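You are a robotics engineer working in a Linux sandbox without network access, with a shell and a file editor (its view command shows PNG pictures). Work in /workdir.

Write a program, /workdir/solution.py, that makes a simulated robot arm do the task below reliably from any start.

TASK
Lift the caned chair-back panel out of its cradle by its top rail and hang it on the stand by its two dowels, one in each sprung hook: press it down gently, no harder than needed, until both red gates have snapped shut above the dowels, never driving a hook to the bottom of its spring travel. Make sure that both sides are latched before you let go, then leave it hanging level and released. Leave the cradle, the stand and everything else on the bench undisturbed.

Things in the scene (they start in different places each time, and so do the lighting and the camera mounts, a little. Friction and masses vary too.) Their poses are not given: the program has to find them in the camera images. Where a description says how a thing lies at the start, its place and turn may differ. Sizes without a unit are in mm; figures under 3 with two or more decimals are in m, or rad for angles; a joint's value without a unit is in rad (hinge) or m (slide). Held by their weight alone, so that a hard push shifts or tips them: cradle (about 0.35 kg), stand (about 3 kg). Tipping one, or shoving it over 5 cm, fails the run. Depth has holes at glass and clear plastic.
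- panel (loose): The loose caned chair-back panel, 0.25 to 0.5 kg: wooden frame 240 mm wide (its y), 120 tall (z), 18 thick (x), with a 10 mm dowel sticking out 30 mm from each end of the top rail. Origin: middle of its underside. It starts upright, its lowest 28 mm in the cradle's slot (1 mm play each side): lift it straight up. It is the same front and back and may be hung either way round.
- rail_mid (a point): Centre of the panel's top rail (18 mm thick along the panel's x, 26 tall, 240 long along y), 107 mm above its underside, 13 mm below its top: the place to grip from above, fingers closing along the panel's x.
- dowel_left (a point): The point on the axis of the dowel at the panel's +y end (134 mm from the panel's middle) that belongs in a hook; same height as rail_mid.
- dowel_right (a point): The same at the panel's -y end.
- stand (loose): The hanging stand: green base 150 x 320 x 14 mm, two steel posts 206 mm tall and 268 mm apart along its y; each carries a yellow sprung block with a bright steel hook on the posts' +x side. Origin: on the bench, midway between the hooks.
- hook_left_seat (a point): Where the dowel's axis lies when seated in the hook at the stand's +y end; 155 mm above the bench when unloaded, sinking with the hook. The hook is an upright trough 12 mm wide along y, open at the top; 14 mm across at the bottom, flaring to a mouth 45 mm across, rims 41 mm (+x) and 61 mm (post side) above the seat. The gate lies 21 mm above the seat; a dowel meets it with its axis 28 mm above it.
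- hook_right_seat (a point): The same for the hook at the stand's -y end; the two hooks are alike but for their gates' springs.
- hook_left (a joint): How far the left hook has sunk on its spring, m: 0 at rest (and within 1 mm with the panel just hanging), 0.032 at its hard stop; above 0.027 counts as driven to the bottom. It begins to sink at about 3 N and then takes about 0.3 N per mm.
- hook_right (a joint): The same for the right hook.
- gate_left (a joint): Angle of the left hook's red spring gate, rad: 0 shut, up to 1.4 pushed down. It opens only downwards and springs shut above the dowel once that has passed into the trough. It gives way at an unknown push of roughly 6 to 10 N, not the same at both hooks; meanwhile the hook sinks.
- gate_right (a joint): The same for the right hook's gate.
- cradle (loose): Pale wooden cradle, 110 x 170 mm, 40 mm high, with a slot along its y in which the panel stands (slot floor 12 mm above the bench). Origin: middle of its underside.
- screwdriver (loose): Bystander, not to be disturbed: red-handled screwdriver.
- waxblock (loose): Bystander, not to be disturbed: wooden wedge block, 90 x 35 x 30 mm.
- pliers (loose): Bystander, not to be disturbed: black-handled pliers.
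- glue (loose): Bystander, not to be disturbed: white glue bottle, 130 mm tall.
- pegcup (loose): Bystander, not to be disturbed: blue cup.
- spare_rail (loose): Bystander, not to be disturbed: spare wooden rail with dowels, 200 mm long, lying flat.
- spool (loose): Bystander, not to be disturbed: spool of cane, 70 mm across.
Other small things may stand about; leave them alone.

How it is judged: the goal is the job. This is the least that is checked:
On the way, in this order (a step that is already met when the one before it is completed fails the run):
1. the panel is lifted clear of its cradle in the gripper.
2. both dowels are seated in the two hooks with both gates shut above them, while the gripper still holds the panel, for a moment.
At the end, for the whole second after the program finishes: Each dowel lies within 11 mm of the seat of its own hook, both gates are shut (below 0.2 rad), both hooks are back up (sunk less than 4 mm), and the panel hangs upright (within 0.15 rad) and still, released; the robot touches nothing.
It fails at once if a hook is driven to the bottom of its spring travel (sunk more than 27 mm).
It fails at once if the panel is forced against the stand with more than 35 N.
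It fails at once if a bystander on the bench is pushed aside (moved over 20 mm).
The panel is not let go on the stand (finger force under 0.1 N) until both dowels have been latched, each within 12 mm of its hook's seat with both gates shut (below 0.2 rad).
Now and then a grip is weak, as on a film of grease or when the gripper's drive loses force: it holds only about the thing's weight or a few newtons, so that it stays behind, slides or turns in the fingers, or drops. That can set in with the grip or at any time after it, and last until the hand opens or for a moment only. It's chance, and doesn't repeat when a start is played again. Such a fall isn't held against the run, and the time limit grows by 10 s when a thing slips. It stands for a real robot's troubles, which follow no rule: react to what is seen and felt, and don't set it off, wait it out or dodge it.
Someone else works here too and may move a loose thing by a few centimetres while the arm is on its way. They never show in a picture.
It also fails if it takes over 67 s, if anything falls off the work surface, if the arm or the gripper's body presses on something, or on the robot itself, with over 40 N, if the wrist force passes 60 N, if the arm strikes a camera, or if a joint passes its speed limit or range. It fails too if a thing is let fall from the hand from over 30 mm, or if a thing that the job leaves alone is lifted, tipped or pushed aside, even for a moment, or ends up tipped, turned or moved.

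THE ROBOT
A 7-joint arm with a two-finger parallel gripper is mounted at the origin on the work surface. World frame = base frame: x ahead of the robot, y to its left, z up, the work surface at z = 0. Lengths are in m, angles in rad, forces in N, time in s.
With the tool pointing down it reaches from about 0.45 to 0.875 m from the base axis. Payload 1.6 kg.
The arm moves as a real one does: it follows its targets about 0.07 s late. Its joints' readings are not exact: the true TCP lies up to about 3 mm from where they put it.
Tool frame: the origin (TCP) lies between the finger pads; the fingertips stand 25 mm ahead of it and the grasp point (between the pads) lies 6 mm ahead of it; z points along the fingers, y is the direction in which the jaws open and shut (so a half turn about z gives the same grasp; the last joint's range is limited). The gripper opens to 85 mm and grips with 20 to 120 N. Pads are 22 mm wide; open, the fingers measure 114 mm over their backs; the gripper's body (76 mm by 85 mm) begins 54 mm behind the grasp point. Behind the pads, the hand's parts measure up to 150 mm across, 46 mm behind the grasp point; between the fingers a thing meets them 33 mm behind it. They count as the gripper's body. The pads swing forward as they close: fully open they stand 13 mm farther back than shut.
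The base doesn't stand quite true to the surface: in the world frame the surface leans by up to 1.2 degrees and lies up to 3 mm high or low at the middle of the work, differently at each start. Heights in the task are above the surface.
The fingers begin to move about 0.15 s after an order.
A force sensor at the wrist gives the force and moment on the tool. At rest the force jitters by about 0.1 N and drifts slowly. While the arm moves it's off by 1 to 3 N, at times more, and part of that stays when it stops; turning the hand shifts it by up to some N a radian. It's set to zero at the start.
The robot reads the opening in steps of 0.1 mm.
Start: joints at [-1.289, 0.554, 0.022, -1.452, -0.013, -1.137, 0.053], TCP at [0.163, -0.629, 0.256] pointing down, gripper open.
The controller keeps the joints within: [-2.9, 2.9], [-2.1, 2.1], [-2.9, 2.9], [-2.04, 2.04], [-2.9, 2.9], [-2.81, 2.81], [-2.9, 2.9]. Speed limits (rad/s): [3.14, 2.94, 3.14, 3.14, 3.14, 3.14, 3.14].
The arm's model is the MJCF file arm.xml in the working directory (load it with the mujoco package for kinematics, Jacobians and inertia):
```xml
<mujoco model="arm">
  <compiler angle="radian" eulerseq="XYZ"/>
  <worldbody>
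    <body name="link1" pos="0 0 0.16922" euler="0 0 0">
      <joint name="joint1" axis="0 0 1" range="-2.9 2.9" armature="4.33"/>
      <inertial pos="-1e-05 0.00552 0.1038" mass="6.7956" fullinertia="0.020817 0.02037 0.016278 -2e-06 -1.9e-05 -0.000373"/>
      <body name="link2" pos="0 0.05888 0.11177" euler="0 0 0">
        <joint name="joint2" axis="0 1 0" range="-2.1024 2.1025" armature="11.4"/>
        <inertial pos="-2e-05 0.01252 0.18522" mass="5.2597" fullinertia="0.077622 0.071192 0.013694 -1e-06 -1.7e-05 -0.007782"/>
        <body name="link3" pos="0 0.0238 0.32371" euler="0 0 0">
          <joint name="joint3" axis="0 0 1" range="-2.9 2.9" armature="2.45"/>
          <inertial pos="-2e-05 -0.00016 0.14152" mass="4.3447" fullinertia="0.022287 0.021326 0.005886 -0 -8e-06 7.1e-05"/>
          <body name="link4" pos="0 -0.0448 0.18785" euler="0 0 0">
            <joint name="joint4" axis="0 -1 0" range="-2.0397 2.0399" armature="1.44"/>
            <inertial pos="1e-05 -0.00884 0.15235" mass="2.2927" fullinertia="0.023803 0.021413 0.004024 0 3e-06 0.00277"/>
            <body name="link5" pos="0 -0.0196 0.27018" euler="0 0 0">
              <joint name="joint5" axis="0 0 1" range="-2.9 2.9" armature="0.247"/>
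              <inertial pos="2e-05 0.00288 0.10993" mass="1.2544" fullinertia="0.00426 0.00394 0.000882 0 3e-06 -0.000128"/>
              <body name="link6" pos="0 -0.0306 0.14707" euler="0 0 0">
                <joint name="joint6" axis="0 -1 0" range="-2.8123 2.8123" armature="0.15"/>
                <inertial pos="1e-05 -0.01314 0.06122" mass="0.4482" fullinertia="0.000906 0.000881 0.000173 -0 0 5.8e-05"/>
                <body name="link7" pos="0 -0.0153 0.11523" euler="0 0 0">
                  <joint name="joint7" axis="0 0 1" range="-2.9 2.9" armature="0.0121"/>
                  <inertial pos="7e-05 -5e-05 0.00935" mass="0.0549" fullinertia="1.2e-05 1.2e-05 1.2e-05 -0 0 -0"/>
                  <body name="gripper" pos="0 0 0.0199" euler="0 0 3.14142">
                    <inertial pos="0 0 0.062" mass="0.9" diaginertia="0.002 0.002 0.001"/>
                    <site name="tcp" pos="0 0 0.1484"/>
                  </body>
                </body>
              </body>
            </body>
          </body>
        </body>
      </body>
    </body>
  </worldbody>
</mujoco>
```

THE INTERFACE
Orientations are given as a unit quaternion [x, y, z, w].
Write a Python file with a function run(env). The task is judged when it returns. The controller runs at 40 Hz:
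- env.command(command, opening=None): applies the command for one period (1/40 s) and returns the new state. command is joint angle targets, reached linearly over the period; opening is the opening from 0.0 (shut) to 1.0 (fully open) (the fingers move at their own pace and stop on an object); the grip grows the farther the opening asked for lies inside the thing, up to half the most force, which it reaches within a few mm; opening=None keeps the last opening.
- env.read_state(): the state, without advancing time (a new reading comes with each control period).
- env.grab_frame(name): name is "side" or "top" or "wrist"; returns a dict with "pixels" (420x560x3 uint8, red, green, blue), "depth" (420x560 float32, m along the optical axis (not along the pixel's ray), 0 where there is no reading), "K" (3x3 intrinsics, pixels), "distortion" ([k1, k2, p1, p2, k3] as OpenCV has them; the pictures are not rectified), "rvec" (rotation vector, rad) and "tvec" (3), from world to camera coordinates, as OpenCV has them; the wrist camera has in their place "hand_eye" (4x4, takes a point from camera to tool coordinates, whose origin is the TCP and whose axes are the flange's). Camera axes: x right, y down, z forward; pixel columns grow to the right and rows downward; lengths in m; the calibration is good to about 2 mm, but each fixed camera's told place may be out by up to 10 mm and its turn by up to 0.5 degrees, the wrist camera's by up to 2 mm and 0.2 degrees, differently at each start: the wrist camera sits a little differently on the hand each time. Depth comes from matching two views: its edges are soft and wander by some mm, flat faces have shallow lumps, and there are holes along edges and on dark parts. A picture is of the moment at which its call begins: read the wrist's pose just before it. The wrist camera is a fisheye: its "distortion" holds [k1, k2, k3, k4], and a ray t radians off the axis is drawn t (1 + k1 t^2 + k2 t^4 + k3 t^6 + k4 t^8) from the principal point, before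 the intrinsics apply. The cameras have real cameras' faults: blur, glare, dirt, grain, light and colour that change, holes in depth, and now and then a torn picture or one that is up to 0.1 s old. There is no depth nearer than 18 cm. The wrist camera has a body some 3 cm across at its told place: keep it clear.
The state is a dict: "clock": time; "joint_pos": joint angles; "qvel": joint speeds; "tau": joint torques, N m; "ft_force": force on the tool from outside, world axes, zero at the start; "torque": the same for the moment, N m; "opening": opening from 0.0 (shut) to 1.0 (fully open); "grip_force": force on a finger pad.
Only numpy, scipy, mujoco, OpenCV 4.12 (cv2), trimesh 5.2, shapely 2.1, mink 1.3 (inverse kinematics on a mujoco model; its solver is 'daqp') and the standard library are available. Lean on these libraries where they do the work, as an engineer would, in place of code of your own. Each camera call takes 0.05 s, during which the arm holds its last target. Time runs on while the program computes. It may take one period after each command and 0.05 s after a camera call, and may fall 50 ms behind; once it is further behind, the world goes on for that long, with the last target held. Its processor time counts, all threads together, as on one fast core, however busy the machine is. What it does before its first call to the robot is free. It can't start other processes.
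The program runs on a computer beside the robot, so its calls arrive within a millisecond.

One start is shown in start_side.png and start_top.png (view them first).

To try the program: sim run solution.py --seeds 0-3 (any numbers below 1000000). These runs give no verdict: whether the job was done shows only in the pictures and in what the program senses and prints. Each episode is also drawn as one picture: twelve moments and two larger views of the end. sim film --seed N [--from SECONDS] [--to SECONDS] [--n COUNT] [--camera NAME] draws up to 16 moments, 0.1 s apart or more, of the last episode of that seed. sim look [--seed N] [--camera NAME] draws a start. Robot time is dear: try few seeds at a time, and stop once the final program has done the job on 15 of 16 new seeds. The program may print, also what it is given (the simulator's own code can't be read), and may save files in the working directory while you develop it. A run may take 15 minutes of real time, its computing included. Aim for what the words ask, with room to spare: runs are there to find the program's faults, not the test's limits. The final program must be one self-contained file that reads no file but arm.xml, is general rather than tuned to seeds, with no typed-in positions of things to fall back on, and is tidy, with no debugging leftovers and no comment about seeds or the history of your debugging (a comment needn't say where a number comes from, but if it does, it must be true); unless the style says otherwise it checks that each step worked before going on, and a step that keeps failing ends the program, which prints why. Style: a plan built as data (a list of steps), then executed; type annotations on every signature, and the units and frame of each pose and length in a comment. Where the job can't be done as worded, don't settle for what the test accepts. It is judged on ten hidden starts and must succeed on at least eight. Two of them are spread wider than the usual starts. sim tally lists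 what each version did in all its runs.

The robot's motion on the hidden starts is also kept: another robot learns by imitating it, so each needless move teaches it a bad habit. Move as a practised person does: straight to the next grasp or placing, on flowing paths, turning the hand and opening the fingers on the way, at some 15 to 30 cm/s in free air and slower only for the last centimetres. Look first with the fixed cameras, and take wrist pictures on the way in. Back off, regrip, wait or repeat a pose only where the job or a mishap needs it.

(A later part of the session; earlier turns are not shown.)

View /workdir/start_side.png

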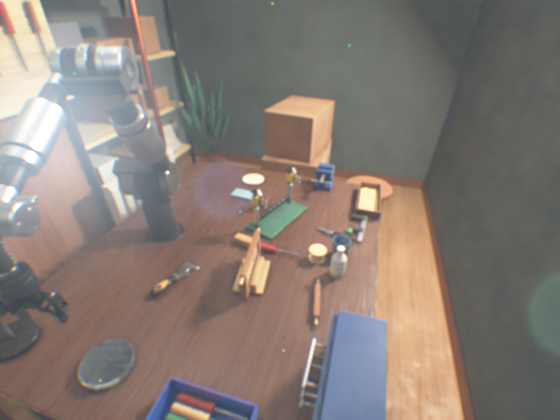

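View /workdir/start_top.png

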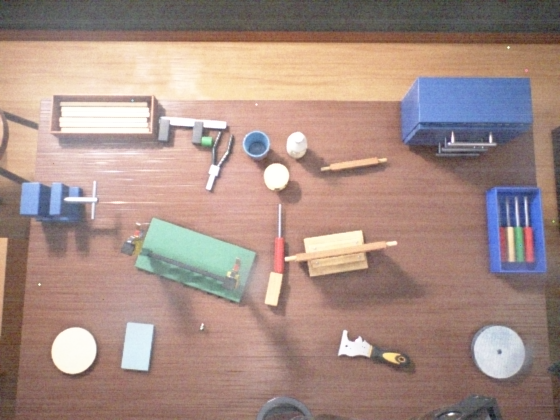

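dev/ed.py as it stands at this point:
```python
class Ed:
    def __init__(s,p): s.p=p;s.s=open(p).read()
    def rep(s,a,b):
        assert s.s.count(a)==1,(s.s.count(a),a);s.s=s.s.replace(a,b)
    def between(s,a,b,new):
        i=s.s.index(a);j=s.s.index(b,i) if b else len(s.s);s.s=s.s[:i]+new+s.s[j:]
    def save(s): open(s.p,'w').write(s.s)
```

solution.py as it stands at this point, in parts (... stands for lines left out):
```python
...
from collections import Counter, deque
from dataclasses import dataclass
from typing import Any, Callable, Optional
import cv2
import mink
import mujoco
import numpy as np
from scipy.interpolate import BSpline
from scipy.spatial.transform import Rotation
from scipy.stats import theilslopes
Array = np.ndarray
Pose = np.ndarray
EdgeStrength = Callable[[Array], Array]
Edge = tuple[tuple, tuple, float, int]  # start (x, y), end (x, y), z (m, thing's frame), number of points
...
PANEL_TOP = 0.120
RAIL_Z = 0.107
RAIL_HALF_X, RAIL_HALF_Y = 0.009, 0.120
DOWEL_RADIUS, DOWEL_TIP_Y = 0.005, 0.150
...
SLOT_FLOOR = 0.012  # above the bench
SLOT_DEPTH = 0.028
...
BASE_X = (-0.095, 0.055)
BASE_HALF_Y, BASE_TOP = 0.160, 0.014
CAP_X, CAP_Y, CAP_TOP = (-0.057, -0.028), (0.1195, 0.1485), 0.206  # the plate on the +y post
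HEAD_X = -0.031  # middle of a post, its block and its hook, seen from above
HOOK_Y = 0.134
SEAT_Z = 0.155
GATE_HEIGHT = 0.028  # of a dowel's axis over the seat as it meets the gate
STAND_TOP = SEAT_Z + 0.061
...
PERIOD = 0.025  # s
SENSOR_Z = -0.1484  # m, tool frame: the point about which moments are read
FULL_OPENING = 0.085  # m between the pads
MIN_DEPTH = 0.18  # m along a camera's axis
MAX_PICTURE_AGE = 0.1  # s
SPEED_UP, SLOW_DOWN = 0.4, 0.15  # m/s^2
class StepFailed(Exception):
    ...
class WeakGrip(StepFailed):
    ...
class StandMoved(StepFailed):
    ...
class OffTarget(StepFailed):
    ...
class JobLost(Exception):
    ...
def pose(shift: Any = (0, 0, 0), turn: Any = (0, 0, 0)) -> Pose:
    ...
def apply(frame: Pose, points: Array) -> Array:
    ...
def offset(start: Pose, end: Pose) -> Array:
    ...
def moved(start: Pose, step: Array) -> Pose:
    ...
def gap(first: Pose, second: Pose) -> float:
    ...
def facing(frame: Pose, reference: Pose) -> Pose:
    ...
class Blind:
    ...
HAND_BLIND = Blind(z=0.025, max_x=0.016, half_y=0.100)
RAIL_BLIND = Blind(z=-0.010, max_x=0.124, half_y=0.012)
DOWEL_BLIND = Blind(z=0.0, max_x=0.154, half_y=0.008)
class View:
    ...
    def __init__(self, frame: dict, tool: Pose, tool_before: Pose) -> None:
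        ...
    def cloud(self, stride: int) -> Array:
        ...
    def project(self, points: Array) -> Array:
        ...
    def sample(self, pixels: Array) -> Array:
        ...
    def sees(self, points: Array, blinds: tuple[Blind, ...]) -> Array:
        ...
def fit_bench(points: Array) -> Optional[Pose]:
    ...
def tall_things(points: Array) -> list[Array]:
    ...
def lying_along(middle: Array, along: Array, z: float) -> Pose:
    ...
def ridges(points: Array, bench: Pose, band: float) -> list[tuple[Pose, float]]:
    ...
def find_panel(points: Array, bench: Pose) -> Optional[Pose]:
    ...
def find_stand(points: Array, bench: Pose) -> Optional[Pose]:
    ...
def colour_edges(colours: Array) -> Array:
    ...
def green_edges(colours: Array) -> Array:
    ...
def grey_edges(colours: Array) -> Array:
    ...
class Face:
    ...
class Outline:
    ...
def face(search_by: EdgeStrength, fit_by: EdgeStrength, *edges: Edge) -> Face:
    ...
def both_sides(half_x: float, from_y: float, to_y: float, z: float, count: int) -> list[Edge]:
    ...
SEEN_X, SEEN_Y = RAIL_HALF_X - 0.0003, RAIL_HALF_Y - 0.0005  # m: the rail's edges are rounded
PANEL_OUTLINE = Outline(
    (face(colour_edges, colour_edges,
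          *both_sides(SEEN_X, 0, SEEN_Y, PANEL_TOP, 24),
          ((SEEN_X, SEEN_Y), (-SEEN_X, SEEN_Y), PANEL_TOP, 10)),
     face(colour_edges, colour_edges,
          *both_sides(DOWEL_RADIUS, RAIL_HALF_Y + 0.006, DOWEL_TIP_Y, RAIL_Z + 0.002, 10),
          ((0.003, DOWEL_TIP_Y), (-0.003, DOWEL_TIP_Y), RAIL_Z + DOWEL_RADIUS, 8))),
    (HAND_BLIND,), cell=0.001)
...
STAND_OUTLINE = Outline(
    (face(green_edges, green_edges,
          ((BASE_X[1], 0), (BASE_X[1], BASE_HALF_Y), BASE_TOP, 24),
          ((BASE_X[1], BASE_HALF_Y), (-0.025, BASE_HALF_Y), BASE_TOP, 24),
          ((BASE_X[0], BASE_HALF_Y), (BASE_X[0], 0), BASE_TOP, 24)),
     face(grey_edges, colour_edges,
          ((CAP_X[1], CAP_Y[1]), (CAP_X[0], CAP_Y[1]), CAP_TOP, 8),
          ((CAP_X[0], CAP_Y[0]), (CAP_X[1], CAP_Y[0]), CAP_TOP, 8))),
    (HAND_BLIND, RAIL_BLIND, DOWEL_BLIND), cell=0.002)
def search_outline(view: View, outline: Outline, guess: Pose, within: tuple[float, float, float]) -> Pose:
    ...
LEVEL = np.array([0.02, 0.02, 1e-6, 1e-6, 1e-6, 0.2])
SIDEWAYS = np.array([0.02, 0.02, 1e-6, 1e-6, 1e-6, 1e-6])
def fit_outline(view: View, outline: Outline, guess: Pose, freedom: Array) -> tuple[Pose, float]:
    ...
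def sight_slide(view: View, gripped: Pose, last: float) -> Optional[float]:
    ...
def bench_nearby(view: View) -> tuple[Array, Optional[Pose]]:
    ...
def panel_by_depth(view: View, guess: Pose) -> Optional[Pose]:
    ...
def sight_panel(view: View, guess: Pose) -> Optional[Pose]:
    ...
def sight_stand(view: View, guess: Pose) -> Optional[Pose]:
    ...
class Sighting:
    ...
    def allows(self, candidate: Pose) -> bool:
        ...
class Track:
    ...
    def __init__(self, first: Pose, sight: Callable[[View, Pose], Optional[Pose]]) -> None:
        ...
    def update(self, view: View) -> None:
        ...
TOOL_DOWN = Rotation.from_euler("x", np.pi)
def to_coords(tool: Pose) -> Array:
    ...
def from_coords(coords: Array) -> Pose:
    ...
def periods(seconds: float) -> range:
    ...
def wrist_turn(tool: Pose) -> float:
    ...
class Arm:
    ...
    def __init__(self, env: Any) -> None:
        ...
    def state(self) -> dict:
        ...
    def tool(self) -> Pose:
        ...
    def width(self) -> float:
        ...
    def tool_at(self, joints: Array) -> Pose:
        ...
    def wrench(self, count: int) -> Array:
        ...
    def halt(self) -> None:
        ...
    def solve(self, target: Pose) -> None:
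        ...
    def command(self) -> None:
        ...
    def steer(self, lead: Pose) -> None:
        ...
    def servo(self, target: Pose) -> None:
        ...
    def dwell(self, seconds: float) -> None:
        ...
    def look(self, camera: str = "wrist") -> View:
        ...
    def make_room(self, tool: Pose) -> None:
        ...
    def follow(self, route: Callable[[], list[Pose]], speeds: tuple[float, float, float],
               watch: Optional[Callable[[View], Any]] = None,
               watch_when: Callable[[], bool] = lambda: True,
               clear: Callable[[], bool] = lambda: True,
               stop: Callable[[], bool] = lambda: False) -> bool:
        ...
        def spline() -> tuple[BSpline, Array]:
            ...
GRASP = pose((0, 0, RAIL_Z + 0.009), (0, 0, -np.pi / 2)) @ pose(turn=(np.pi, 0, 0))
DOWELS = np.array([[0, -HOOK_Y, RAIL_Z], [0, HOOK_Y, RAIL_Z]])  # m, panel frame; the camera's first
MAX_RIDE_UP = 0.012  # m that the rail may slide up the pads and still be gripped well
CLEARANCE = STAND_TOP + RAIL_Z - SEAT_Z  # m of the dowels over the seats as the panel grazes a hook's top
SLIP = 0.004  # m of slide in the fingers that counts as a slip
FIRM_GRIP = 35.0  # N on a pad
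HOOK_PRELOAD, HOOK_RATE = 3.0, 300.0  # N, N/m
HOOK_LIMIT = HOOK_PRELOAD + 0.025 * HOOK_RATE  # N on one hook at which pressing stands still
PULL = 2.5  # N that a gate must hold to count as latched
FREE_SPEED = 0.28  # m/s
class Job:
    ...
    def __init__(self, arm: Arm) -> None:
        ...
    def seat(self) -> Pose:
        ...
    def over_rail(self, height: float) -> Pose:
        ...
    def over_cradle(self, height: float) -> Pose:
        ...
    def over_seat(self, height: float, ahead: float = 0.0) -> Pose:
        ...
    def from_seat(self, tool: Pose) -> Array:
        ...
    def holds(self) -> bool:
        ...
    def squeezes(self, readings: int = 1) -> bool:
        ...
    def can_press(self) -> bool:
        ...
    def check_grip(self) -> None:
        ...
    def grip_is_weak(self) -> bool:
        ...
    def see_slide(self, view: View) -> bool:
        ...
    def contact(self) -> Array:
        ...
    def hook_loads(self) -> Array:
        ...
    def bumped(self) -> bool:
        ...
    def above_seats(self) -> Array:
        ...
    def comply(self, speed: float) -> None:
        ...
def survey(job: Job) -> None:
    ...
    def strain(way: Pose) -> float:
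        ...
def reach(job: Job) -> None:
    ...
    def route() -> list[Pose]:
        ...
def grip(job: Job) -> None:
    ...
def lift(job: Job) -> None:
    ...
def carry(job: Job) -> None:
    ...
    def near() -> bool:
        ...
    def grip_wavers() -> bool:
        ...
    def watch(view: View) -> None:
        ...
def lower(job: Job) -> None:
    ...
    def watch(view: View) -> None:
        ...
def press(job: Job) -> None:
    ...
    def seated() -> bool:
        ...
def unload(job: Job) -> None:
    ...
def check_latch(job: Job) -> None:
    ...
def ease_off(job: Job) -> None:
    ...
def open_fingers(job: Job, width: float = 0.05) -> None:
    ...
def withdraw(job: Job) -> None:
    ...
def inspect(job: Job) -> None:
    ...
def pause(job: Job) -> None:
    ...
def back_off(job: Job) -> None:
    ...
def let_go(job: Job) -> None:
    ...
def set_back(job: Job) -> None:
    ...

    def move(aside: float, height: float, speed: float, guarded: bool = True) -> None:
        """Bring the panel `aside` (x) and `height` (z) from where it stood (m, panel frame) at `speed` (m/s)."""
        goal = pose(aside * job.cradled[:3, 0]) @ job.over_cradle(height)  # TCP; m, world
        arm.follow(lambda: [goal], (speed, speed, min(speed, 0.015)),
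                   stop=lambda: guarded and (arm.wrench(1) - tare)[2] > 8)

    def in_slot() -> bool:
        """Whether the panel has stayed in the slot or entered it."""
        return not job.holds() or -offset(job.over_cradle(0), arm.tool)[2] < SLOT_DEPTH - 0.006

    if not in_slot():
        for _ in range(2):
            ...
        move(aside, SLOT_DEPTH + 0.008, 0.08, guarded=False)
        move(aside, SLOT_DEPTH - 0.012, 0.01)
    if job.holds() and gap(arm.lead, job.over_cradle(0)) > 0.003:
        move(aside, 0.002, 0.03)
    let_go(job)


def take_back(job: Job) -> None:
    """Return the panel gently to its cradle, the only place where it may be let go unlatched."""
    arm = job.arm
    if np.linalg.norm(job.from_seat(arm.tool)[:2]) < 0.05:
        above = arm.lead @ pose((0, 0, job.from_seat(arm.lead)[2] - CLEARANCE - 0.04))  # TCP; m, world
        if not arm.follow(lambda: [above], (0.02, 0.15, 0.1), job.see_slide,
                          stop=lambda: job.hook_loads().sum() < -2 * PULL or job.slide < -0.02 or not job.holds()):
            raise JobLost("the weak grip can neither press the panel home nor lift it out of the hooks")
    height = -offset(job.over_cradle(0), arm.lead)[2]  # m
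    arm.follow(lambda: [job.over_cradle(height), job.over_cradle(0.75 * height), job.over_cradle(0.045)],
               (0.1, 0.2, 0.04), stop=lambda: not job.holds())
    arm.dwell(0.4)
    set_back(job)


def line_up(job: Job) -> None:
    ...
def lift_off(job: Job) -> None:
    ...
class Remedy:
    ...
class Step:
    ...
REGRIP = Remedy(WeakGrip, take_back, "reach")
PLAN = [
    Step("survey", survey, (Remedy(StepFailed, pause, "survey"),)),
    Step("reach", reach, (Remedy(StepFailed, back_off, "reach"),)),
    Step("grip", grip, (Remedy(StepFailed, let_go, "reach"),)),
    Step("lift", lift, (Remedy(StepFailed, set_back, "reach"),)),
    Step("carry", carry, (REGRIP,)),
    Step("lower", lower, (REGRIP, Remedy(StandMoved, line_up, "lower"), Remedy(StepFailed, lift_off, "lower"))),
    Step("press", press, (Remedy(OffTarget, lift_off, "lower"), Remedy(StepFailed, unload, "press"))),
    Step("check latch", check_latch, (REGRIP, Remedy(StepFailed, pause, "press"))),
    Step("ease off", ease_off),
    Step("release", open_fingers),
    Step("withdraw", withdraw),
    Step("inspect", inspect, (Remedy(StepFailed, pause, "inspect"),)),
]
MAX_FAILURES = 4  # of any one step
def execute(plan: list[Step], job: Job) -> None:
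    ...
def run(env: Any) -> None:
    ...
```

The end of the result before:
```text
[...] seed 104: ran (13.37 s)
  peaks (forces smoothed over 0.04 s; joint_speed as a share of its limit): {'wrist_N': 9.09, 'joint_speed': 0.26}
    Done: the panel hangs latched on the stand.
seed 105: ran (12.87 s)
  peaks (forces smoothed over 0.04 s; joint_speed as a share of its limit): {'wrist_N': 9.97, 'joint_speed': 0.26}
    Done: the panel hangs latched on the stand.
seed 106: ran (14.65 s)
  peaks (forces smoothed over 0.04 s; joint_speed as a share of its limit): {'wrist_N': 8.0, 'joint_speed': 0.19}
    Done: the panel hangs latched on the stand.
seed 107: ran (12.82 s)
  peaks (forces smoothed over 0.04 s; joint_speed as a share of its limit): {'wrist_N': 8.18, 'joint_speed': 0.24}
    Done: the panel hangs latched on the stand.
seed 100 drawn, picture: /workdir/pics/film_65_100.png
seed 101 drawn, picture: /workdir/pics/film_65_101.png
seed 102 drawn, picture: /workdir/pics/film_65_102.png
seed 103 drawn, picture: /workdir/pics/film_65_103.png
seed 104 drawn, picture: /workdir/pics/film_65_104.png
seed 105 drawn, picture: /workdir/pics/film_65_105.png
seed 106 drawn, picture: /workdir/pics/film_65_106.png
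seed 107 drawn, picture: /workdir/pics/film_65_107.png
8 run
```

```bash
cd /workdir && sim film --seed 101 --from 5.2 --to 9.0 --n 16; cat dev/wrap.py; ls dev
```

View /workdir/pics/film_65_101.png

```text
picture: /workdir/pics/part_0_101.png

# ---- development recorder
import pickle as _pk, traceback as _tb
np.set_printoptions(precision=1,suppress=True,linewidth=170)
PRESS=[];SIGHT=[];SLIDE=[];STEPS=[];_run=run
class _Env:
    def __init__(s,e): s.e=e;s.log=[];s.frames=[];s.hook=None
    def read_state(s): s.last=s.e.read_state();return s.last
    def command(s,q,o=None):
        if 'OVERRIDE' in globals(): o=OVERRIDE(o)
        s.last=s.e.command(q,o);s.log.append(dict(s.last,cmd=np.array(q),o=o));return s.last
    def grab_frame(s,n):
        f=s.e.grab_frame(n);s.frames.append(dict(f,name=n,state=s.last));return f
_upd=Track.update
def _u(self,view):
    g=self.pose;n=self.recent[-1] if self.recent else None;_upd(self,view)
    seen=self.recent[-1].fresh if self.recent and self.recent[-1] is not n else None
    SIGHT.append(dict(i=len(_E.frames)-1,kind=self.sight.__name__,guess=g,seen=seen,pose=self.pose,sure=self.sure,tool=view.tool))
Track.update=_u
_cp=Job.comply;_ss=Job.see_slide
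def _c(j,v):
    _cp(j,v);PRESS.append(np.r_[j.arm.state['clock'],v,offset(j.seat,j.arm.tool@np.linalg.inv(j.grasp)@pose((0,0,RAIL_Z))),j.hook_loads(),j.above_seats(),j.contact(),j.arm.state['grip_force'],j.slide])
def _s(j,v):
    r=_ss(j,v);SLIDE.append((len(_E.frames)-1,r,j.slide,j.grasp));return r
Job.comply=_c;Job.see_slide=_s
def _w(st):
    def f(j):
        global _J
        _J=j;STEPS.append((st.name,j.arm.state['clock']));st.action(j)
    return Step(st.name,f,st.remedies)
PLAN[:]=[_w(s) for s in PLAN]
def run(env):
    global _E
    _E=e=_Env(env)
    for l in(PRESS,SIGHT,SLIDE,STEPS):l.clear()
    try: _run(e)
    except Exception: print(_tb.format_exc()[-500:])
    finally:
        tag='%.5f'%e.frames[0]['tvec'][0];print('tag',tag,' '.join('%s %.1f'%(n[:5],t) for n,t in STEPS[2:]))
        if PRESS:
            P=np.array(PRESS);print('peak',P[:,8:10].max(0),'end h',P[-1,10:12]*1e3,'xyz/yaw',P[-1,[2,3,4,7]]*1e3,'inhand',offset(GRASP,_J.grasp)[:2]*1e3,'blind',sum(not s[1] for s in SLIDE),'slip',_J.slipped_pressing,round(_J.slide*1e3))
        try: e.read_state();e.grab_frame('top');e.grab_frame('side')
        except Exception: pass
        for k in range(0,len(e.frames),20): _pk.dump(e.frames[k:k+20],open(f'/workdir/data/fr_{tag}_{k}.pkl','wb'))
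        _pk.dump(dict(log=e.log,n=len(e.frames),press=PRESS,sight=SIGHT,slide=SLIDE,steps=STEPS),open(f'/workdir/data/run_{tag}.pkl','wb'))
base.py
before_tidy.py
cap.py
e_final.py
ed.py
geo.py
kin.py
lg.py
lib0.py
p1.py
p2.py
p3.py
pr.py
show.py
survey.py
t1.py
t10.py
t2.py
t3.py
t4.py
t5.py
t6.py
t7.py
t8.py
t9.py
try.py
v1.py
v2.py
vis.py
weak.py
wrap.py
```

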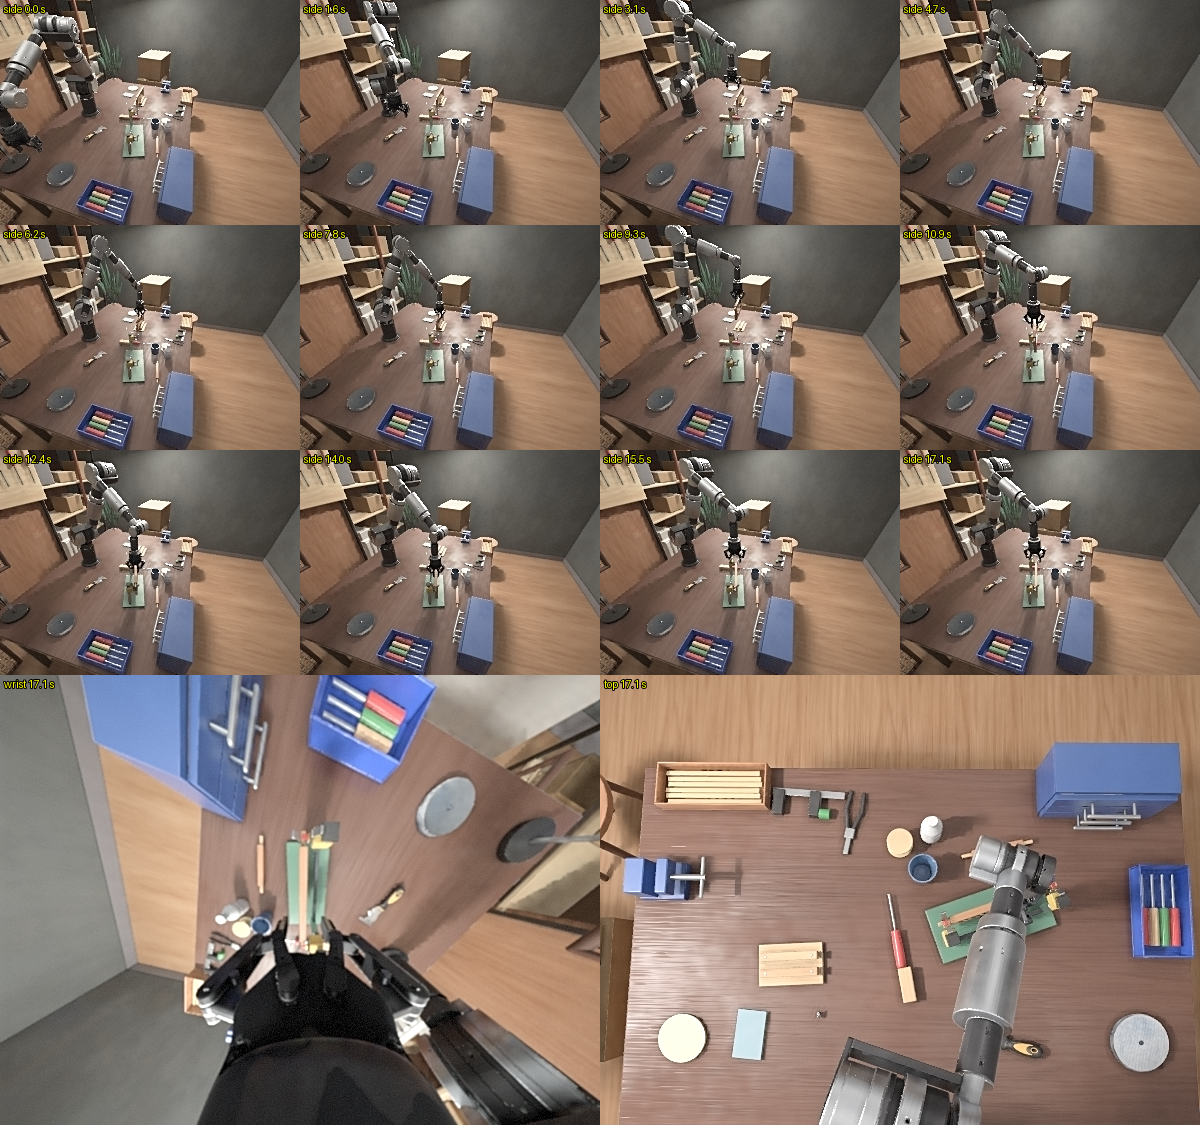

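```bash
cd /workdir && sim film --seed 101 --from 5.5 --to 8.5 --n 16 --camera wrist; cat dev/weak.py dev/lg.py
```

```text
picture: /workdir/pics/part_1_101.png
def OVERRIDE(o):
    dt={'0.01428':.8,'0.01045':1.1,'-0.01477':1.35}['%.5f'%_E.frames[0]['tvec'][0]]
    t=[s[1]+dt for s in STEPS if s[0]=='press']
    if o==0 and t and t[0]<_E.last['clock']<t[0]+.2: return 17.99/85
    return o
exec(open('dev/base.py').read())
d=load(sys.argv[1]);a,b=map(float,sys.argv[2:4]);n=int(sys.argv[4]) if len(sys.argv)>4 else 1
S=d['sight'][-1]['pose']
for l in [l for l in d['log'] if a<=l['clock']<=b][::n]: print('%.3f'%l['clock'],(offset(S,fk(l['joint_pos']))[:3]*1e3).round(1),l['ft_force'].round(1),l['torque'].round(2),'%.1f %.1f'%(l['opening']*85,l['grip_force']))
```

View /workdir/pics/part_1_101.png

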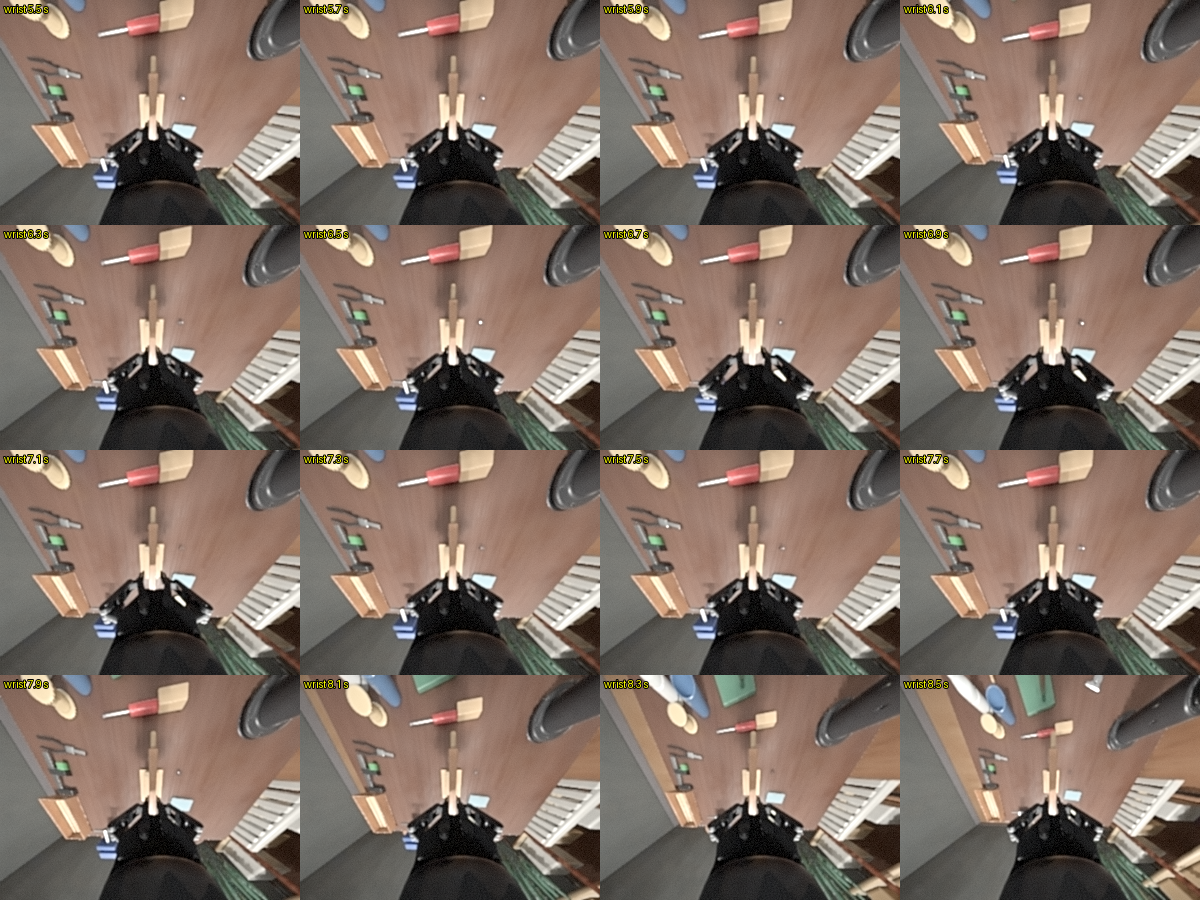

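```bash
cd /workdir && cat > dev/weak_lift.py <<'EOF'
def OVERRIDE(o):
    t=[s[1]+0.1 for s in STEPS if s[0]=='lift']
    if o==0 and t and t[0]<_E.last['clock']<t[0]+.25: return 18.3/85
    return o
EOF
cat solution.py dev/wrap.py dev/weak_lift.py > dev/try.py; sim run dev/try.py --seeds 101 | grep -v -e drawn -e printed | tee /tmp/o.txt; TAG=$(grep -o 'tag [-0-9.]*' /tmp/o.txt | cut -d' ' -f2); python dev/lg.py $TAG 5.5 7.6 2
```

```text
seed 101: ran (17.87 s, 0.05 s of it while the program computed)
  peaks (forces smoothed over 0.04 s; joint_speed as a share of its limit): {'wrist_N': 15.31, 'joint_speed': 0.23}
    'lift' failed at 5.9 s: the grip is too weak to lift the panel
    'lift' failed at 7.3 s: the grip is too weak to lift the panel
    Done: the panel hangs latched on the stand.
    tag 0.01548 grip 4.8 lift 5.5 reach 6.3 grip 6.7 lift 7.2 reach 7.6 grip 7.8 lift 8.3 carry 9.1 lower 11.7 press 12.9 check 14.7 ease  14.7 relea 14.9 withd 15.2 inspe 16.4
    peak [6.8 6.3] end h [ 0.7 -1.1] xyz/yaw [ 0.3  0.1 -1.1  1.9] inhand [-1.4  0.6] blind 0 slip False 0
1 run
5.500 [ 35.3 544.1 128. ] [0.1 0.3 2.8] [0.03 0.   0.01] 17.0 59.2
5.600 [ 35.3 544.1 128. ] [0.2 0.1 2.9] [ 0.01  0.   -0.01] 17.0 59.2
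5.650 [ 35.2 544.1 128. ] [-0.5  0.3  2.2] [0.07 0.18 0.01] 17.0 59.1
5.700 [ 35.2 544.1 128. ] [-0.4  0.3  1.9] [0.05 0.17 0.  ] 17.0 59.1
5.750 [ 35.2 544.  128.1] [ 0.5  0.2 -3. ] [0.02 0.02 0.01] 17.0 58.4
5.800 [ 34.6 543.7 128.7] [ 0.6  0.4 -3.1] [ 0.04 -0.   -0.  ] 17.2 43.3
5.900 [ 34.1 543.2 133.7] [ 0.1 -0.  -0.9] [0.   0.05 0.02] 18.3 0.1
5.950 [ 34.6 543.3 137.2] [-0.9 -0.5  0.5] [-0.01  0.07  0.  ] 18.3 0.1
6.000 [ 35.5 543.7 139.3] [0.  0.2 0.4] [ 0.02  0.03 -0.01] 18.3 0.1
6.050 [ 35.6 543.8 139.8] [-3.8 -1.  17. ] [-0.27  0.82 -0.01] 16.5 54.2
6.100 [ 35.7 543.8 139.9] [-2.9 -0.9 13.2] [-0.23  0.72 -0.01] 16.4 59.2
6.150 [ 35.7 543.8 139.9] [-3.  -1.4 15.2] [-0.29  0.78 -0.01] 16.4 59.4
6.200 [ 35.7 543.8 139.9] [-3.1 -1.4 15.1] [-0.31  0.74 -0.  ] 16.4 59.4
6.250 [ 35.8 543.8 139.6] [0.8 0.7 0.8] [ 0.04 -0.05 -0.  ] 22.3 0.0
6.300 [ 35.8 543.9 139.3] [0.7 0.6 0.4] [ 0.03 -0.01  0.  ] 29.6 0.0
6.350 [ 35.7 543.8 138.9] [0.4 0.2 0.1] [ 0.01 -0.01  0.01] 37.1 0.0
6.450 [ 35.6 543.9 138.3] [ 0.5 -0.1 -0. ] [0.01 0.01 0.  ] 49.6 0.0
6.550 [ 35.6 543.9 138. ] [ 0.1  0.1 -0. ] [-0.    0.04  0.01] 49.9 0.0
6.600 [ 35.6 544.  137.9] [0.1 0.1 0.1] [ 0.01  0.03 -0.01] 49.9 0.0
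6.650 [ 35.6 544.  137.6] [0.3 0.1 0.3] [ 0.02  0.02 -0.01] 49.9 0.0
6.700 [ 35.6 544.  136.9] [0.2 0.3 0.5] [-0.    0.02 -0.01] 49.9 0.0
6.750 [ 35.5 544.1 135.6] [0.4 0.3 0.5] [0.   0.02 0.01] 49.9 0.0
6.800 [ 35.4 544.1 133.5] [0.3 0.3 0.3] [ 0.    0.02 -0.  ] 49.9 0.0
6.850 [ 35.2 544.1 131.2] [0.1 0.2 0.3] [-0.    0.02 -0.02] 47.6 0.0
6.900 [ 34.8 544.1 129.1] [ 0.2 -0.  -0.3] [ 0.02  0.02 -0.  ] 40.5 0.0
6.950 [ 34.6 544.1 127.7] [ 0.2 -0.  -0.3] [0.01 0.02 0.01] 33.1 0.0
7.000 [ 34.5 544.1 127.2] [ 0.1  0.1 -0.3] [-0.02  0.01  0.  ] 25.6 0.0
7.050 [ 34.7 544.1 127.2] [0.3 0.2 0.4] [0.   0.01 0.  ] 18.1 0.0
7.100 [ 34.9 544.1 127.4] [-0.6  0.9  4.2] [0.21 0.03 0.  ] 17.0 59.9
7.150 [ 34.9 544.1 127.4] [-0.2  0.4  3.2] [ 0.02  0.05 -0.  ] 17.0 59.8
7.250 [ 34.9 544.1 127.4] [-0.3  0.6  3.3] [0.07 0.07 0.01] 17.0 59.8
7.300 [ 34.9 544.1 127.4] [-0.3  0.8  1.5] [0.11 0.08 0.02] 17.0 59.7
7.350 [ 34.9 544.  127.4] [-0.2  0.1 -1.5] [-0.03  0.04 -0.  ] 17.7 18.2
7.400 [ 34.9 544.  127.6] [-0.4  0.2 -0.8] [ 0.01  0.1  -0.02] 17.8 10.6
7.450 [ 34.9 544.  128. ] [-0.2  0.3 -0.9] [ 0.01  0.1  -0.01] 17.8 9.6
7.500 [ 34.8 544.  128.2] [-0.3  0.2 -0.9] [0.01 0.11 0.  ] 17.8 9.5
7.550 [ 34.9 544.  128.4] [-0.1 -0.  -0. ] [-0.    0.03 -0.01] 23.7 0.0
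7.600 [ 35.  543.9 128.5] [-0.1  0.2  0. ] [0.02 0.02 0.  ] 31.0 0.0
```

```bash
cd /workdir && cat > dev/e2.py <<'EOF'
import sys; sys.path.insert(0,'dev')
from ed import Ed
e=Ed('solution.py')
e.between('''    def in_slot() -> bool:''','''def take_back(''','''    def lifted() -> float:
        """How far (m) the panel hangs above the slot's floor; 0 if it has stayed behind."""
        return -offset(job.over_cradle(0), arm.lead)[2] if job.holds() else 0.0

    if lifted() > 0.005:
        arm.dwell(0.15)
        for _ in range(2):
            job.see_slide(arm.look())
    for aside in (0.0, 0.0013, -0.0013, 0.0026, -0.0026):  # m along the panel's x
        if aside or lifted() > SLOT_DEPTH + 0.008:
            move(aside, SLOT_DEPTH + 0.008, 0.08, guarded=False)
        if lifted() > 0.005:
            move(aside, 0.003, 0.01)
        if lifted() < SLOT_DEPTH - 0.006:
            let_go(job)
            return
    raise JobLost("the panel does not go back into its slot")


''')
e.save()
EOF
python dev/e2.py; sed -n '/^def set_back/,/^def line_up/p' solution.py
cat > dev/weak_lift.py <<'EOF'
def OVERRIDE(o):
    t=[s[1]+dt for s,dt in zip([s for s in STEPS if s[0]=='lift'],(0.15,0.25,0.45))]
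    if o==0 and any(a<_E.last['clock']<a+.09 for a in t): return 18.1/85
    return o
EOF
cat solution.py dev/wrap.py dev/weak_lift.py > dev/try.py; sim run dev/try.py --seeds 101 | grep -v -e drawn -e printed | tee /tmp/o.txt; TAG=$(grep -o 'tag [-0-9.]*' /tmp/o.txt | cut -d' ' -f2); python dev/lg.py $TAG 5.5 22 5
```

```text
def set_back(job: Job) -> None:
    """Stand the panel back in its slot, feeling to either side if it catches, and let go."""
    arm = job.arm
    tare = arm.wrench(2)

    def move(aside: float, height: float, speed: float, guarded: bool = True) -> None:
        """Bring the panel `aside` (x) and `height` (z) from where it stood (m, panel frame) at `speed` (m/s)."""
        goal = pose(aside * job.cradled[:3, 0]) @ job.over_cradle(height)  # TCP; m, world
        arm.follow(lambda: [goal], (speed, speed, min(speed, 0.015)),
                   stop=lambda: guarded and (arm.wrench(1) - tare)[2] > 8)

    def lifted() -> float:
        """How far (m) the panel hangs above the slot's floor; 0 if it has stayed behind."""
        return -offset(job.over_cradle(0), arm.lead)[2] if job.holds() else 0.0

    if lifted() > 0.005:
        arm.dwell(0.15)
        for _ in range(2):
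            job.see_slide(arm.look())
    for aside in (0.0, 0.0013, -0.0013, 0.0026, -0.0026):  # m along the panel's x
        if aside or lifted() > SLOT_DEPTH + 0.008:
            move(aside, SLOT_DEPTH + 0.008, 0.08, guarded=False)
        if lifted() > 0.005:
            move(aside, 0.003, 0.01)
        if lifted() < SLOT_DEPTH - 0.006:
            let_go(job)
            return
    raise JobLost("the panel does not go back into its slot")


def take_back(job: Job) -> None:
    """Return the panel gently to its cradle, the only place where it may be let go unlatched."""
    arm = job.arm
    if np.linalg.norm(job.from_seat(arm.tool)[:2]) < 0.05:
        above = arm.lead @ pose((0, 0, job.from_seat(arm.lead)[2] - CLEARANCE - 0.04))  # TCP; m, world
        if not arm.follow(lambda: [above], (0.02, 0.15, 0.1), job.see_slide,
                          stop=lambda: job.hook_loads().sum() < -2 * PULL or job.slide < -0.02 or not job.holds()):
            raise JobLost("the weak grip can neither press the panel home nor lift it out of the hooks")
    height = -offset(job.over_cradle(0), arm.lead)[2]  # m
    arm.follow(lambda: [job.over_cradle(height), job.over_cradle(0.75 * height), job.over_cradle(0.045)],
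               (0.1, 0.2, 0.04), stop=lambda: not job.holds())
    arm.dwell(0.4)
    set_back(job)


def line_up(job: Job) -> None:
seed 101: ran (24.1 s)
  peaks (forces smoothed over 0.04 s; joint_speed as a share of its limit): {'wrist_N': 10.19, 'joint_speed': 0.24}
    'lift' failed at 5.9 s: the grip is too weak to lift the panel
    'lift' failed at 8.1 s: the grip is too weak to lift the panel
    'lift' failed at 12.7 s: the grip is too weak to lift the panel
    Done: the panel hangs latched on the stand.
    tag 0.01548 grip 4.8 lift 5.5 reach 6.7 grip 7.0 lift 7.5 reach 11.2 grip 11.5 lift 12.0 reach 13.3 grip 14.1 lift 14.6 carry 15.4 lower 17.9 press 19.1 check 20.9 ease  20.9 relea 21.2 withd 21.5 inspe 22.6
    peak [7.1 5.7] end h [5.  3.7] xyz/yaw [ 0.3 -0.5  3.6  3.1] inhand [-0.3  0.3] blind 3 slip False 0
1 run
5.500 [ 34.9 543.7 133.7] [0.1 0.3 2.8] [0.03 0.   0.01] 17.0 59.2
5.675 [ 34.9 543.7 133.7] [-0.4  0.3  2.1] [0.05 0.19 0.  ] 17.0 59.1
5.800 [ 34.2 543.4 134.4] [ 0.6  0.4 -3.2] [ 0.04 -0.    0.  ] 17.0 58.5
5.975 [ 34.5 543.  144.1] [-0.4  0.1 -1.6] [ 0.06  0.01 -0.02] 16.5 60.1
6.200 [ 34.8 543.3 145. ] [ 0.1  0.2 -2.6] [0.03 0.01 0.  ] 16.5 60.2
6.325 [ 34.6 543.3 144.4] [ 0.3  0.3 -2.7] [0.03 0.02 0.02] 16.5 60.2
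6.450 [ 34.5 543.3 143.5] [ 0.5 -0.3 -2.6] [-0.01  0.02  0.01] 16.5 60.2
6.575 [ 35.1 543.6 142.3] [ 0.2  0.1 -2.7] [0.01 0.02 0.02] 16.5 60.2
6.700 [ 35.5 543.8 141.6] [0.2 0.3 0.3] [0.01 0.02 0.01] 29.8 0.0
6.875 [ 35.6 543.9 141.6] [0.4 0.1 0.1] [ 0.01  0.03 -0.  ] 49.9 0.0
7.050 [ 35.2 543.7 141.2] [0.4 0.3 0.2] [0.   0.02 0.01] 49.9 0.0
7.175 [ 35.1 543.8 138.6] [0.  0.1 0.5] [0.   0.02 0.01] 49.9 0.0
7.300 [ 34.4 543.7 134.1] [-0.1  0.2 -0.4] [-0.01  0.01  0.01] 36.9 0.0
7.425 [ 34.5 543.6 133. ] [1.8 1.1 0.2] [ 0.07 -0.04  0.  ] 18.1 0.6
7.550 [ 34.7 543.6 133.2] [0.2 0.7 5.1] [ 0.09 -0.01 -0.01] 17.0 59.7
7.725 [ 34.7 543.6 133.2] [0.3 1.2 3.8] [ 0.15 -0.01 -0.  ] 17.0 59.7
7.900 [ 33.2 542.7 137.2] [-0.  -0.4 -2.7] [-0.02  0.04  0.01] 17.0 58.6
8.025 [ 33.7 542.7 149.5] [ 0.1  0.3 -3.1] [ 0.02  0.02 -0.  ] 17.0 58.6
8.150 [ 35.9 543.3 164.9] [ 0.4  0.4 -0.8] [ 0.04 -0.02 -0.  ] 17.0 60.8
8.375 [ 35.4 543.3 163.8] [ 0.6  0.1 -2.8] [0.01 0.03 0.01] 17.0 60.8
8.500 [ 35.1 543.5 163.1] [ 0.3  0.2 -2.4] [0.02 0.02 0.02] 17.0 60.8
8.625 [ 34.7 543.4 162.3] [ 0.1  0.3 -2.4] [0.01 0.02 0.02] 16.9 60.8
8.750 [ 34.6 543.5 160.9] [ 0.3  0.1 -2.6] [0.02 0.02 0.01] 16.9 60.8
8.875 [ 34.6 543.6 159.6] [ 0.2  0.2 -2.6] [0.01 0.02 0.01] 16.9 60.8
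9.000 [ 34.6 543.6 158.3] [ 0.4  0.2 -2.3] [ 0.01  0.04 -0.  ] 17.0 60.8
9.125 [ 34.6 543.7 157.1] [ 0.2  0.3 -2.5] [0.   0.02 0.01] 17.0 60.8
9.250 [ 34.6 543.8 155.8] [ 0.2  0.1 -2.6] [-0.    0.01  0.01] 17.0 60.8
9.375 [ 34.6 543.7 154.6] [ 0.2  0.3 -2.8] [-0.    0.02 -0.  ] 17.0 60.8
9.500 [ 34.6 543.7 153.3] [ 0.2  0.2 -2.6] [0.   0.02 0.  ] 16.9 60.8
9.625 [ 34.7 543.7 152.1] [ 0.1 -0.  -2.6] [ 0.01  0.02 -0.  ] 17.0 60.8
9.750 [ 34.7 543.7 150.9] [ 0.3  0.1 -2.5] [ 0.01  0.02 -0.01] 17.0 60.8
9.875 [ 34.7 543.7 149.6] [ 0.2  0.3 -2.3] [ 0.02  0.02 -0.  ] 17.0 60.8
10.000 [ 34.7 543.7 148.4] [ 0.3  0.1 -2.5] [ 0.    0.01 -0.02] 17.0 60.8
10.125 [ 34.7 543.8 147.1] [ 0.2  0.1 -2.6] [0.02 0.02 0.02] 17.0 60.8
10.250 [ 34.6 543.8 145.9] [ 0.5  0.1 -2.8] [0.02 0.03 0.01] 17.0 60.8
10.375 [ 34.6 543.8 144.6] [ 0.3  0.1 -2.5] [-0.    0.02  0.01] 17.0 60.8
10.500 [ 34.6 543.8 143.4] [ 0.3  0.  -2.5] [-0.    0.02  0.01] 17.0 60.8
10.625 [ 34.6 543.8 142.1] [ 0.2  0.2 -2.8] [0.   0.02 0.  ] 17.0 60.8
10.750 [ 34.6 543.8 140.9] [ 0.4 -0.1 -2.7] [ 0.    0.03 -0.  ] 16.9 60.8
10.875 [ 34.7 543.7 139.6] [ 0.4  0.  -2.7] [0.01 0.03 0.01] 17.0 60.8
11.000 [ 34.7 543.5 138.4] [ 0.3  0.1 -2.6] [0.   0.02 0.01] 16.9 60.8
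11.125 [ 34.7 543.5 137.1] [ 0.4 -0.1 -2.5] [ 0.01 -0.    0.01] 16.9 60.8
11.250 [ 34.9 543.5 136.4] [-0.1  0.  -0.1] [ 0.    0.02 -0.  ] 30.2 0.0
11.475 [ 35.  543.6 136.4] [0.2 0.2 0. ] [0.02 0.01 0.01] 49.9 0.0
11.600 [ 34.9 543.5 136. ] [0.1 0.  0.1] [0.01 0.02 0.01] 49.9 0.0
11.725 [ 34.8 543.6 134.5] [ 0.  -0.2  0.1] [0.01 0.03 0.  ] 40.5 0.0
11.850 [ 34.5 543.5 133.4] [-0.   0.2 -0.1] [ 0.01  0.02 -0.  ] 21.8 0.0
11.975 [ 34.9 543.5 133.5] [-0.2  0.8 10.4] [ 0.06  0.11 -0.03] 17.0 61.1
12.150 [ 34.9 543.5 133.6] [-0.1  0.7 10.4] [ 0.08  0.1  -0.02] 17.0 61.1
12.275 [ 34.2 543.3 134. ] [ 0.8  0.6 -2.9] [ 0.07 -0.06 -0.01] 17.0 59.2
12.450 [ 33.4 542.7 145.9] [ 0.2  0.2 -3.5] [ 0.    0.04 -0.  ] 17.0 59.2
12.625 [ 34.9 542.8 173.9] [ 0.9 -0.  -1.6] [0.03 0.   0.01] 17.0 59.2
12.750 [ 36.5 543.1 192.6] [0.4 0.8 2. ] [ 0.02 -0.01  0.01] 18.1 0.0
12.975 [ 35.7 543.2 190.8] [ 0.   0.  -0.2] [0.   0.01 0.01] 0.0 0.0
13.100 [ 35.1 543.4 190. ] [-0.1  0.2 -0.3] [ 0.    0.01 -0.01] 5.9 0.0
13.225 [ 34.9 543.6 190. ] [ 0.3  0.2 -0.1] [0.   0.02 0.01] 24.5 0.0
13.400 [ 34.7 543.8 189.9] [0.6 0.2 0.2] [ 0.02  0.   -0.02] 49.3 0.0
13.575 [ 29.  532.9 188.6] [ 0.1 -0.2  0.1] [ 0.03  0.03 -0.01] 49.9 0.0
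13.700 [ 24.9 521.6 185.6] [-0.4 -0.9  0.9] [-0.07  0.03 -0.01] 49.9 0.0
13.875 [ 25.  522.7 166.7] [0.  0.1 0.3] [0.02 0.02 0.  ] 49.9 0.0
14.050 [ 24.2 522.4 147.9] [-0.3 -0.4 -1.4] [-0.    0.03 -0.  ] 49.9 0.0
14.175 [ 24.9 522.3 140.3] [ 0.  0. -0.] [0.01 0.02 0.01] 49.9 0.0
14.300 [ 24.8 522.2 134.7] [ 0.1  0.1 -0.4] [-0.01  0.02  0.  ] 44.2 0.0
14.425 [ 24.9 522.2 133.4] [0.1 0.  0.1] [-0.    0.03  0.01] 25.6 0.0
14.550 [ 25.4 522.2 133.6] [0.4 1.2 4.9] [ 0.18 -0.08  0.01] 17.0 60.7
14.725 [ 25.4 522.2 133.6] [0.7 0.8 4.8] [ 0.1  -0.14  0.01] 17.0 60.6
14.850 [ 24.8 522.  134. ] [ 1.2  0.6 -2.9] [ 0.06 -0.24 -0.01] 17.0 59.6
15.025 [ 23.2 521.7 143.6] [ 0.5  0.1 -3.7] [-0.   -0.01 -0.01] 17.0 59.7
15.150 [ 24.1 522.  160.6] [ 0.6  0.6 -3.5] [ 0.04 -0.04  0.01] 17.0 59.7
15.325 [ 24.1 521.9 192.2] [-0.4  0.3 -3.1] [-0.03  0.04 -0.01] 17.0 59.7
15.450 [ 24.6 522.1 220.1] [ 0.6  0.  -2.5] [0.01 0.03 0.01] 17.0 59.7
15.575 [ 24.8 522.  246.8] [ 0.4  0.2 -2.6] [ 0.01  0.03 -0.  ] 17.0 59.7
15.700 [ 24.1 520.2 272.1] [ 0.6  0.4 -3.9] [0.07 0.04 0.01] 17.0 59.7
15.825 [ 23.2 510.2 301. ] [ 0.1  0.9 -2.7] [0.11 0.06 0.  ] 17.0 59.7
15.950 [ 22.3 489.2 328.2] [-0.2 -0.1 -1.4] [0.07 0.06 0.02] 17.0 59.7
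16.075 [ 20.7 460.6 347.9] [-0.4  0.7 -1.4] [ 0.03  0.03 -0.01] 17.0 59.7
16.200 [ 18.8 428.5 361.1] [-0.   0.3 -2.4] [0.03 0.03 0.01] 17.0 59.8
16.325 [ 17.  394.9 369.9] [ 0.3  0.5 -2.5] [0.02 0.01 0.  ] 17.0 59.8
16.450 [ 15.1 360.7 375.8] [-0.7  0.3 -1.8] [ 0.02  0.02 -0.01] 17.0 59.7
16.575 [ 13.2 326.  379.5] [-0.6  0.3 -2.6] [ 0.    0.01 -0.01] 17.0 59.7
16.700 [ 11.2 291.  382.4] [-0.2  0.1 -2.5] [ 0.02  0.02 -0.01] 17.0 59.7
16.825 [  9.2 256.3 383.3] [ 0.1  0.7 -2.8] [-0.    0.02 -0.  ] 17.0 59.7
16.950 [  7.3 221.7 383.3] [-0.3  0.2 -2.4] [ 0.    0.01 -0.02] 17.0 59.7
17.075 [  5.5 187.5 383. ] [-0.1  0.2 -2.2] [-0.01  0.01 -0.  ] 17.0 59.7
17.200 [  3.7 155.  382.2] [ 0.4  0.2 -2.1] [-0.01  0.02 -0.02] 17.0 59.7
17.325 [  2.1 124.9 381.1] [ 0.1 -0.4 -2.2] [ 0.01  0.01 -0.02] 17.0 59.7
17.450 [  0.6  97.2 379.5] [-0.2  0.6 -3.2] [-0.01  0.01 -0.01] 17.0 59.7
17.625 [ -1.3  63.2 376.3] [-0.3  0.7 -2.8] [ 0.05  0.04 -0.  ] 17.0 59.6
17.750 [ -0.6  40.2 373.5] [-1.1 -0.  -1.8] [-0.    0.02 -0.02] 17.0 59.6
17.925 [ -0.4  14.5 365.5] [-0.5 -0.2 -2.3] [-0.04  0.01 -0.02] 17.0 59.7
18.100 [ -0.4  -1.4 349.5] [ 0.  -1.1 -3.6] [-0.08 -0.01 -0.02] 17.0 59.7
18.225 [ -0.4  -2.  333. ] [-0.4  0.1 -2.5] [-0. -0. -0.] 17.0 59.7
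18.400 [ -1.3  -1.4 305.1] [-1.   0.4 -0.6] [ 0.07  0.14 -0.01] 17.0 59.7
18.525 [ -0.9  -1.7 285.2] [ 0.1 -0.8 -2.7] [ 0.02  0.02 -0.01] 17.0 59.7
18.700 [ -1.2  -1.4 259.5] [-0.2 -0.2 -2. ] [ 0.01  0.03 -0.01] 17.0 59.7
18.825 [ -0.9  -1.4 243.4] [-0.6 -0.3 -2.5] [ 0.    0.03 -0.02] 17.0 59.7
19.000 [ -0.7  -1.1 225.4] [ 0.3 -0.2 -2.6] [-0.01 -0.   -0.01] 17.0 59.7
19.125 [ -0.6  -0.8 215.2] [-0.4 -0.7 -2.7] [ 0.01  0.02 -0.02] 17.0 59.7
19.300 [ -0.5  -0.4 207.5] [-0.3 -0.1 -2.5] [-0.    0.01 -0.01] 17.0 59.7
19.425 [ -0.1  -0.6 204.7] [-0.2 -0.2 -2.5] [ 0.01  0.01 -0.01] 17.0 59.7
19.550 [ -0.2  -0.5 200.7] [-0.3  0.  -2.4] [0.01 0.01 0.01] 17.0 59.7
19.675 [ -0.3  -0.5 196.9] [-1.5  1.1  5. ] [ 0.17  0.18 -0.03] 17.0 60.6
19.800 [ -0.2  -0.5 193.7] [-2.4  1.4  5.9] [ 0.18  0.35 -0.07] 17.0 60.8
19.925 [ -0.2  -0.5 190.2] [-2.1  1.2  7.6] [ 0.18  0.33 -0.06] 17.0 61.0
20.050 [ -0.   -0.6 186.7] [-1.7  1.5  8.9] [ 0.13  0.22 -0.09] 17.0 61.3
20.175 [  0.5  -1.  183.3] [-0.5  1.4  9.7] [ 0.08 -0.01 -0.1 ] 17.0 61.4
20.300 [  0.9  -1.3 179.8] [ 0.1  1.  10.1] [ 0.02 -0.18 -0.01] 17.0 61.4
20.425 [  1.2  -1.5 176.3] [0.8 1.2 9.1] [-0.08 -0.3   0.07] 17.0 61.3
20.600 [  1.   -1.5 171.9] [1.1 0.7 6.9] [-0.45 -0.44  0.13] 17.0 60.8
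20.775 [  0.9  -1.  168.6] [ 0.2 -0.4  0.6] [ 0.36  0.13 -0.03] 17.0 60.1
21.000 [  0.5  -0.6 166.2] [0.8 0.7 5.5] [ 0.21 -0.21 -0.08] 17.0 60.7
21.125 [  0.3  -0.5 166.4] [ 1.2 -0.7  4.8] [-0.06 -0.27 -0.02] 17.0 60.6
21.250 [ -0.1  -0.1 168. ] [ 0.7 -0.9  3.3] [-0.13 -0.16 -0.  ] 17.0 60.4
21.375 [ -0.   -0.1 169.3] [-0.3 -1.6  3.3] [-0.23  0.    0.02] 17.0 60.4
21.500 [ -0.2   0.1 169.3] [-0.4 -0.4  0.1] [ 0.   -0.02 -0.02] 33.9 0.0
21.625 [ -0.4   0.1 169.6] [-0.2 -0.3 -0.2] [ 0.01  0.01 -0.02] 49.7 0.0
21.750 [ -0.6   0.2 175.4] [-0.2  0.2 -0.8] [ 0.01  0.01 -0.  ] 49.9 0.0
21.875 [ -0.1  -0.  192.5] [-0.8  0.8  0.2] [ 0.01  0.01 -0.03] 49.9 0.0
22.000 [  0.3  -0.2 216.2] [-0.3  0.2  0.2] [ 0.    0.   -0.01] 49.9 0.0
```

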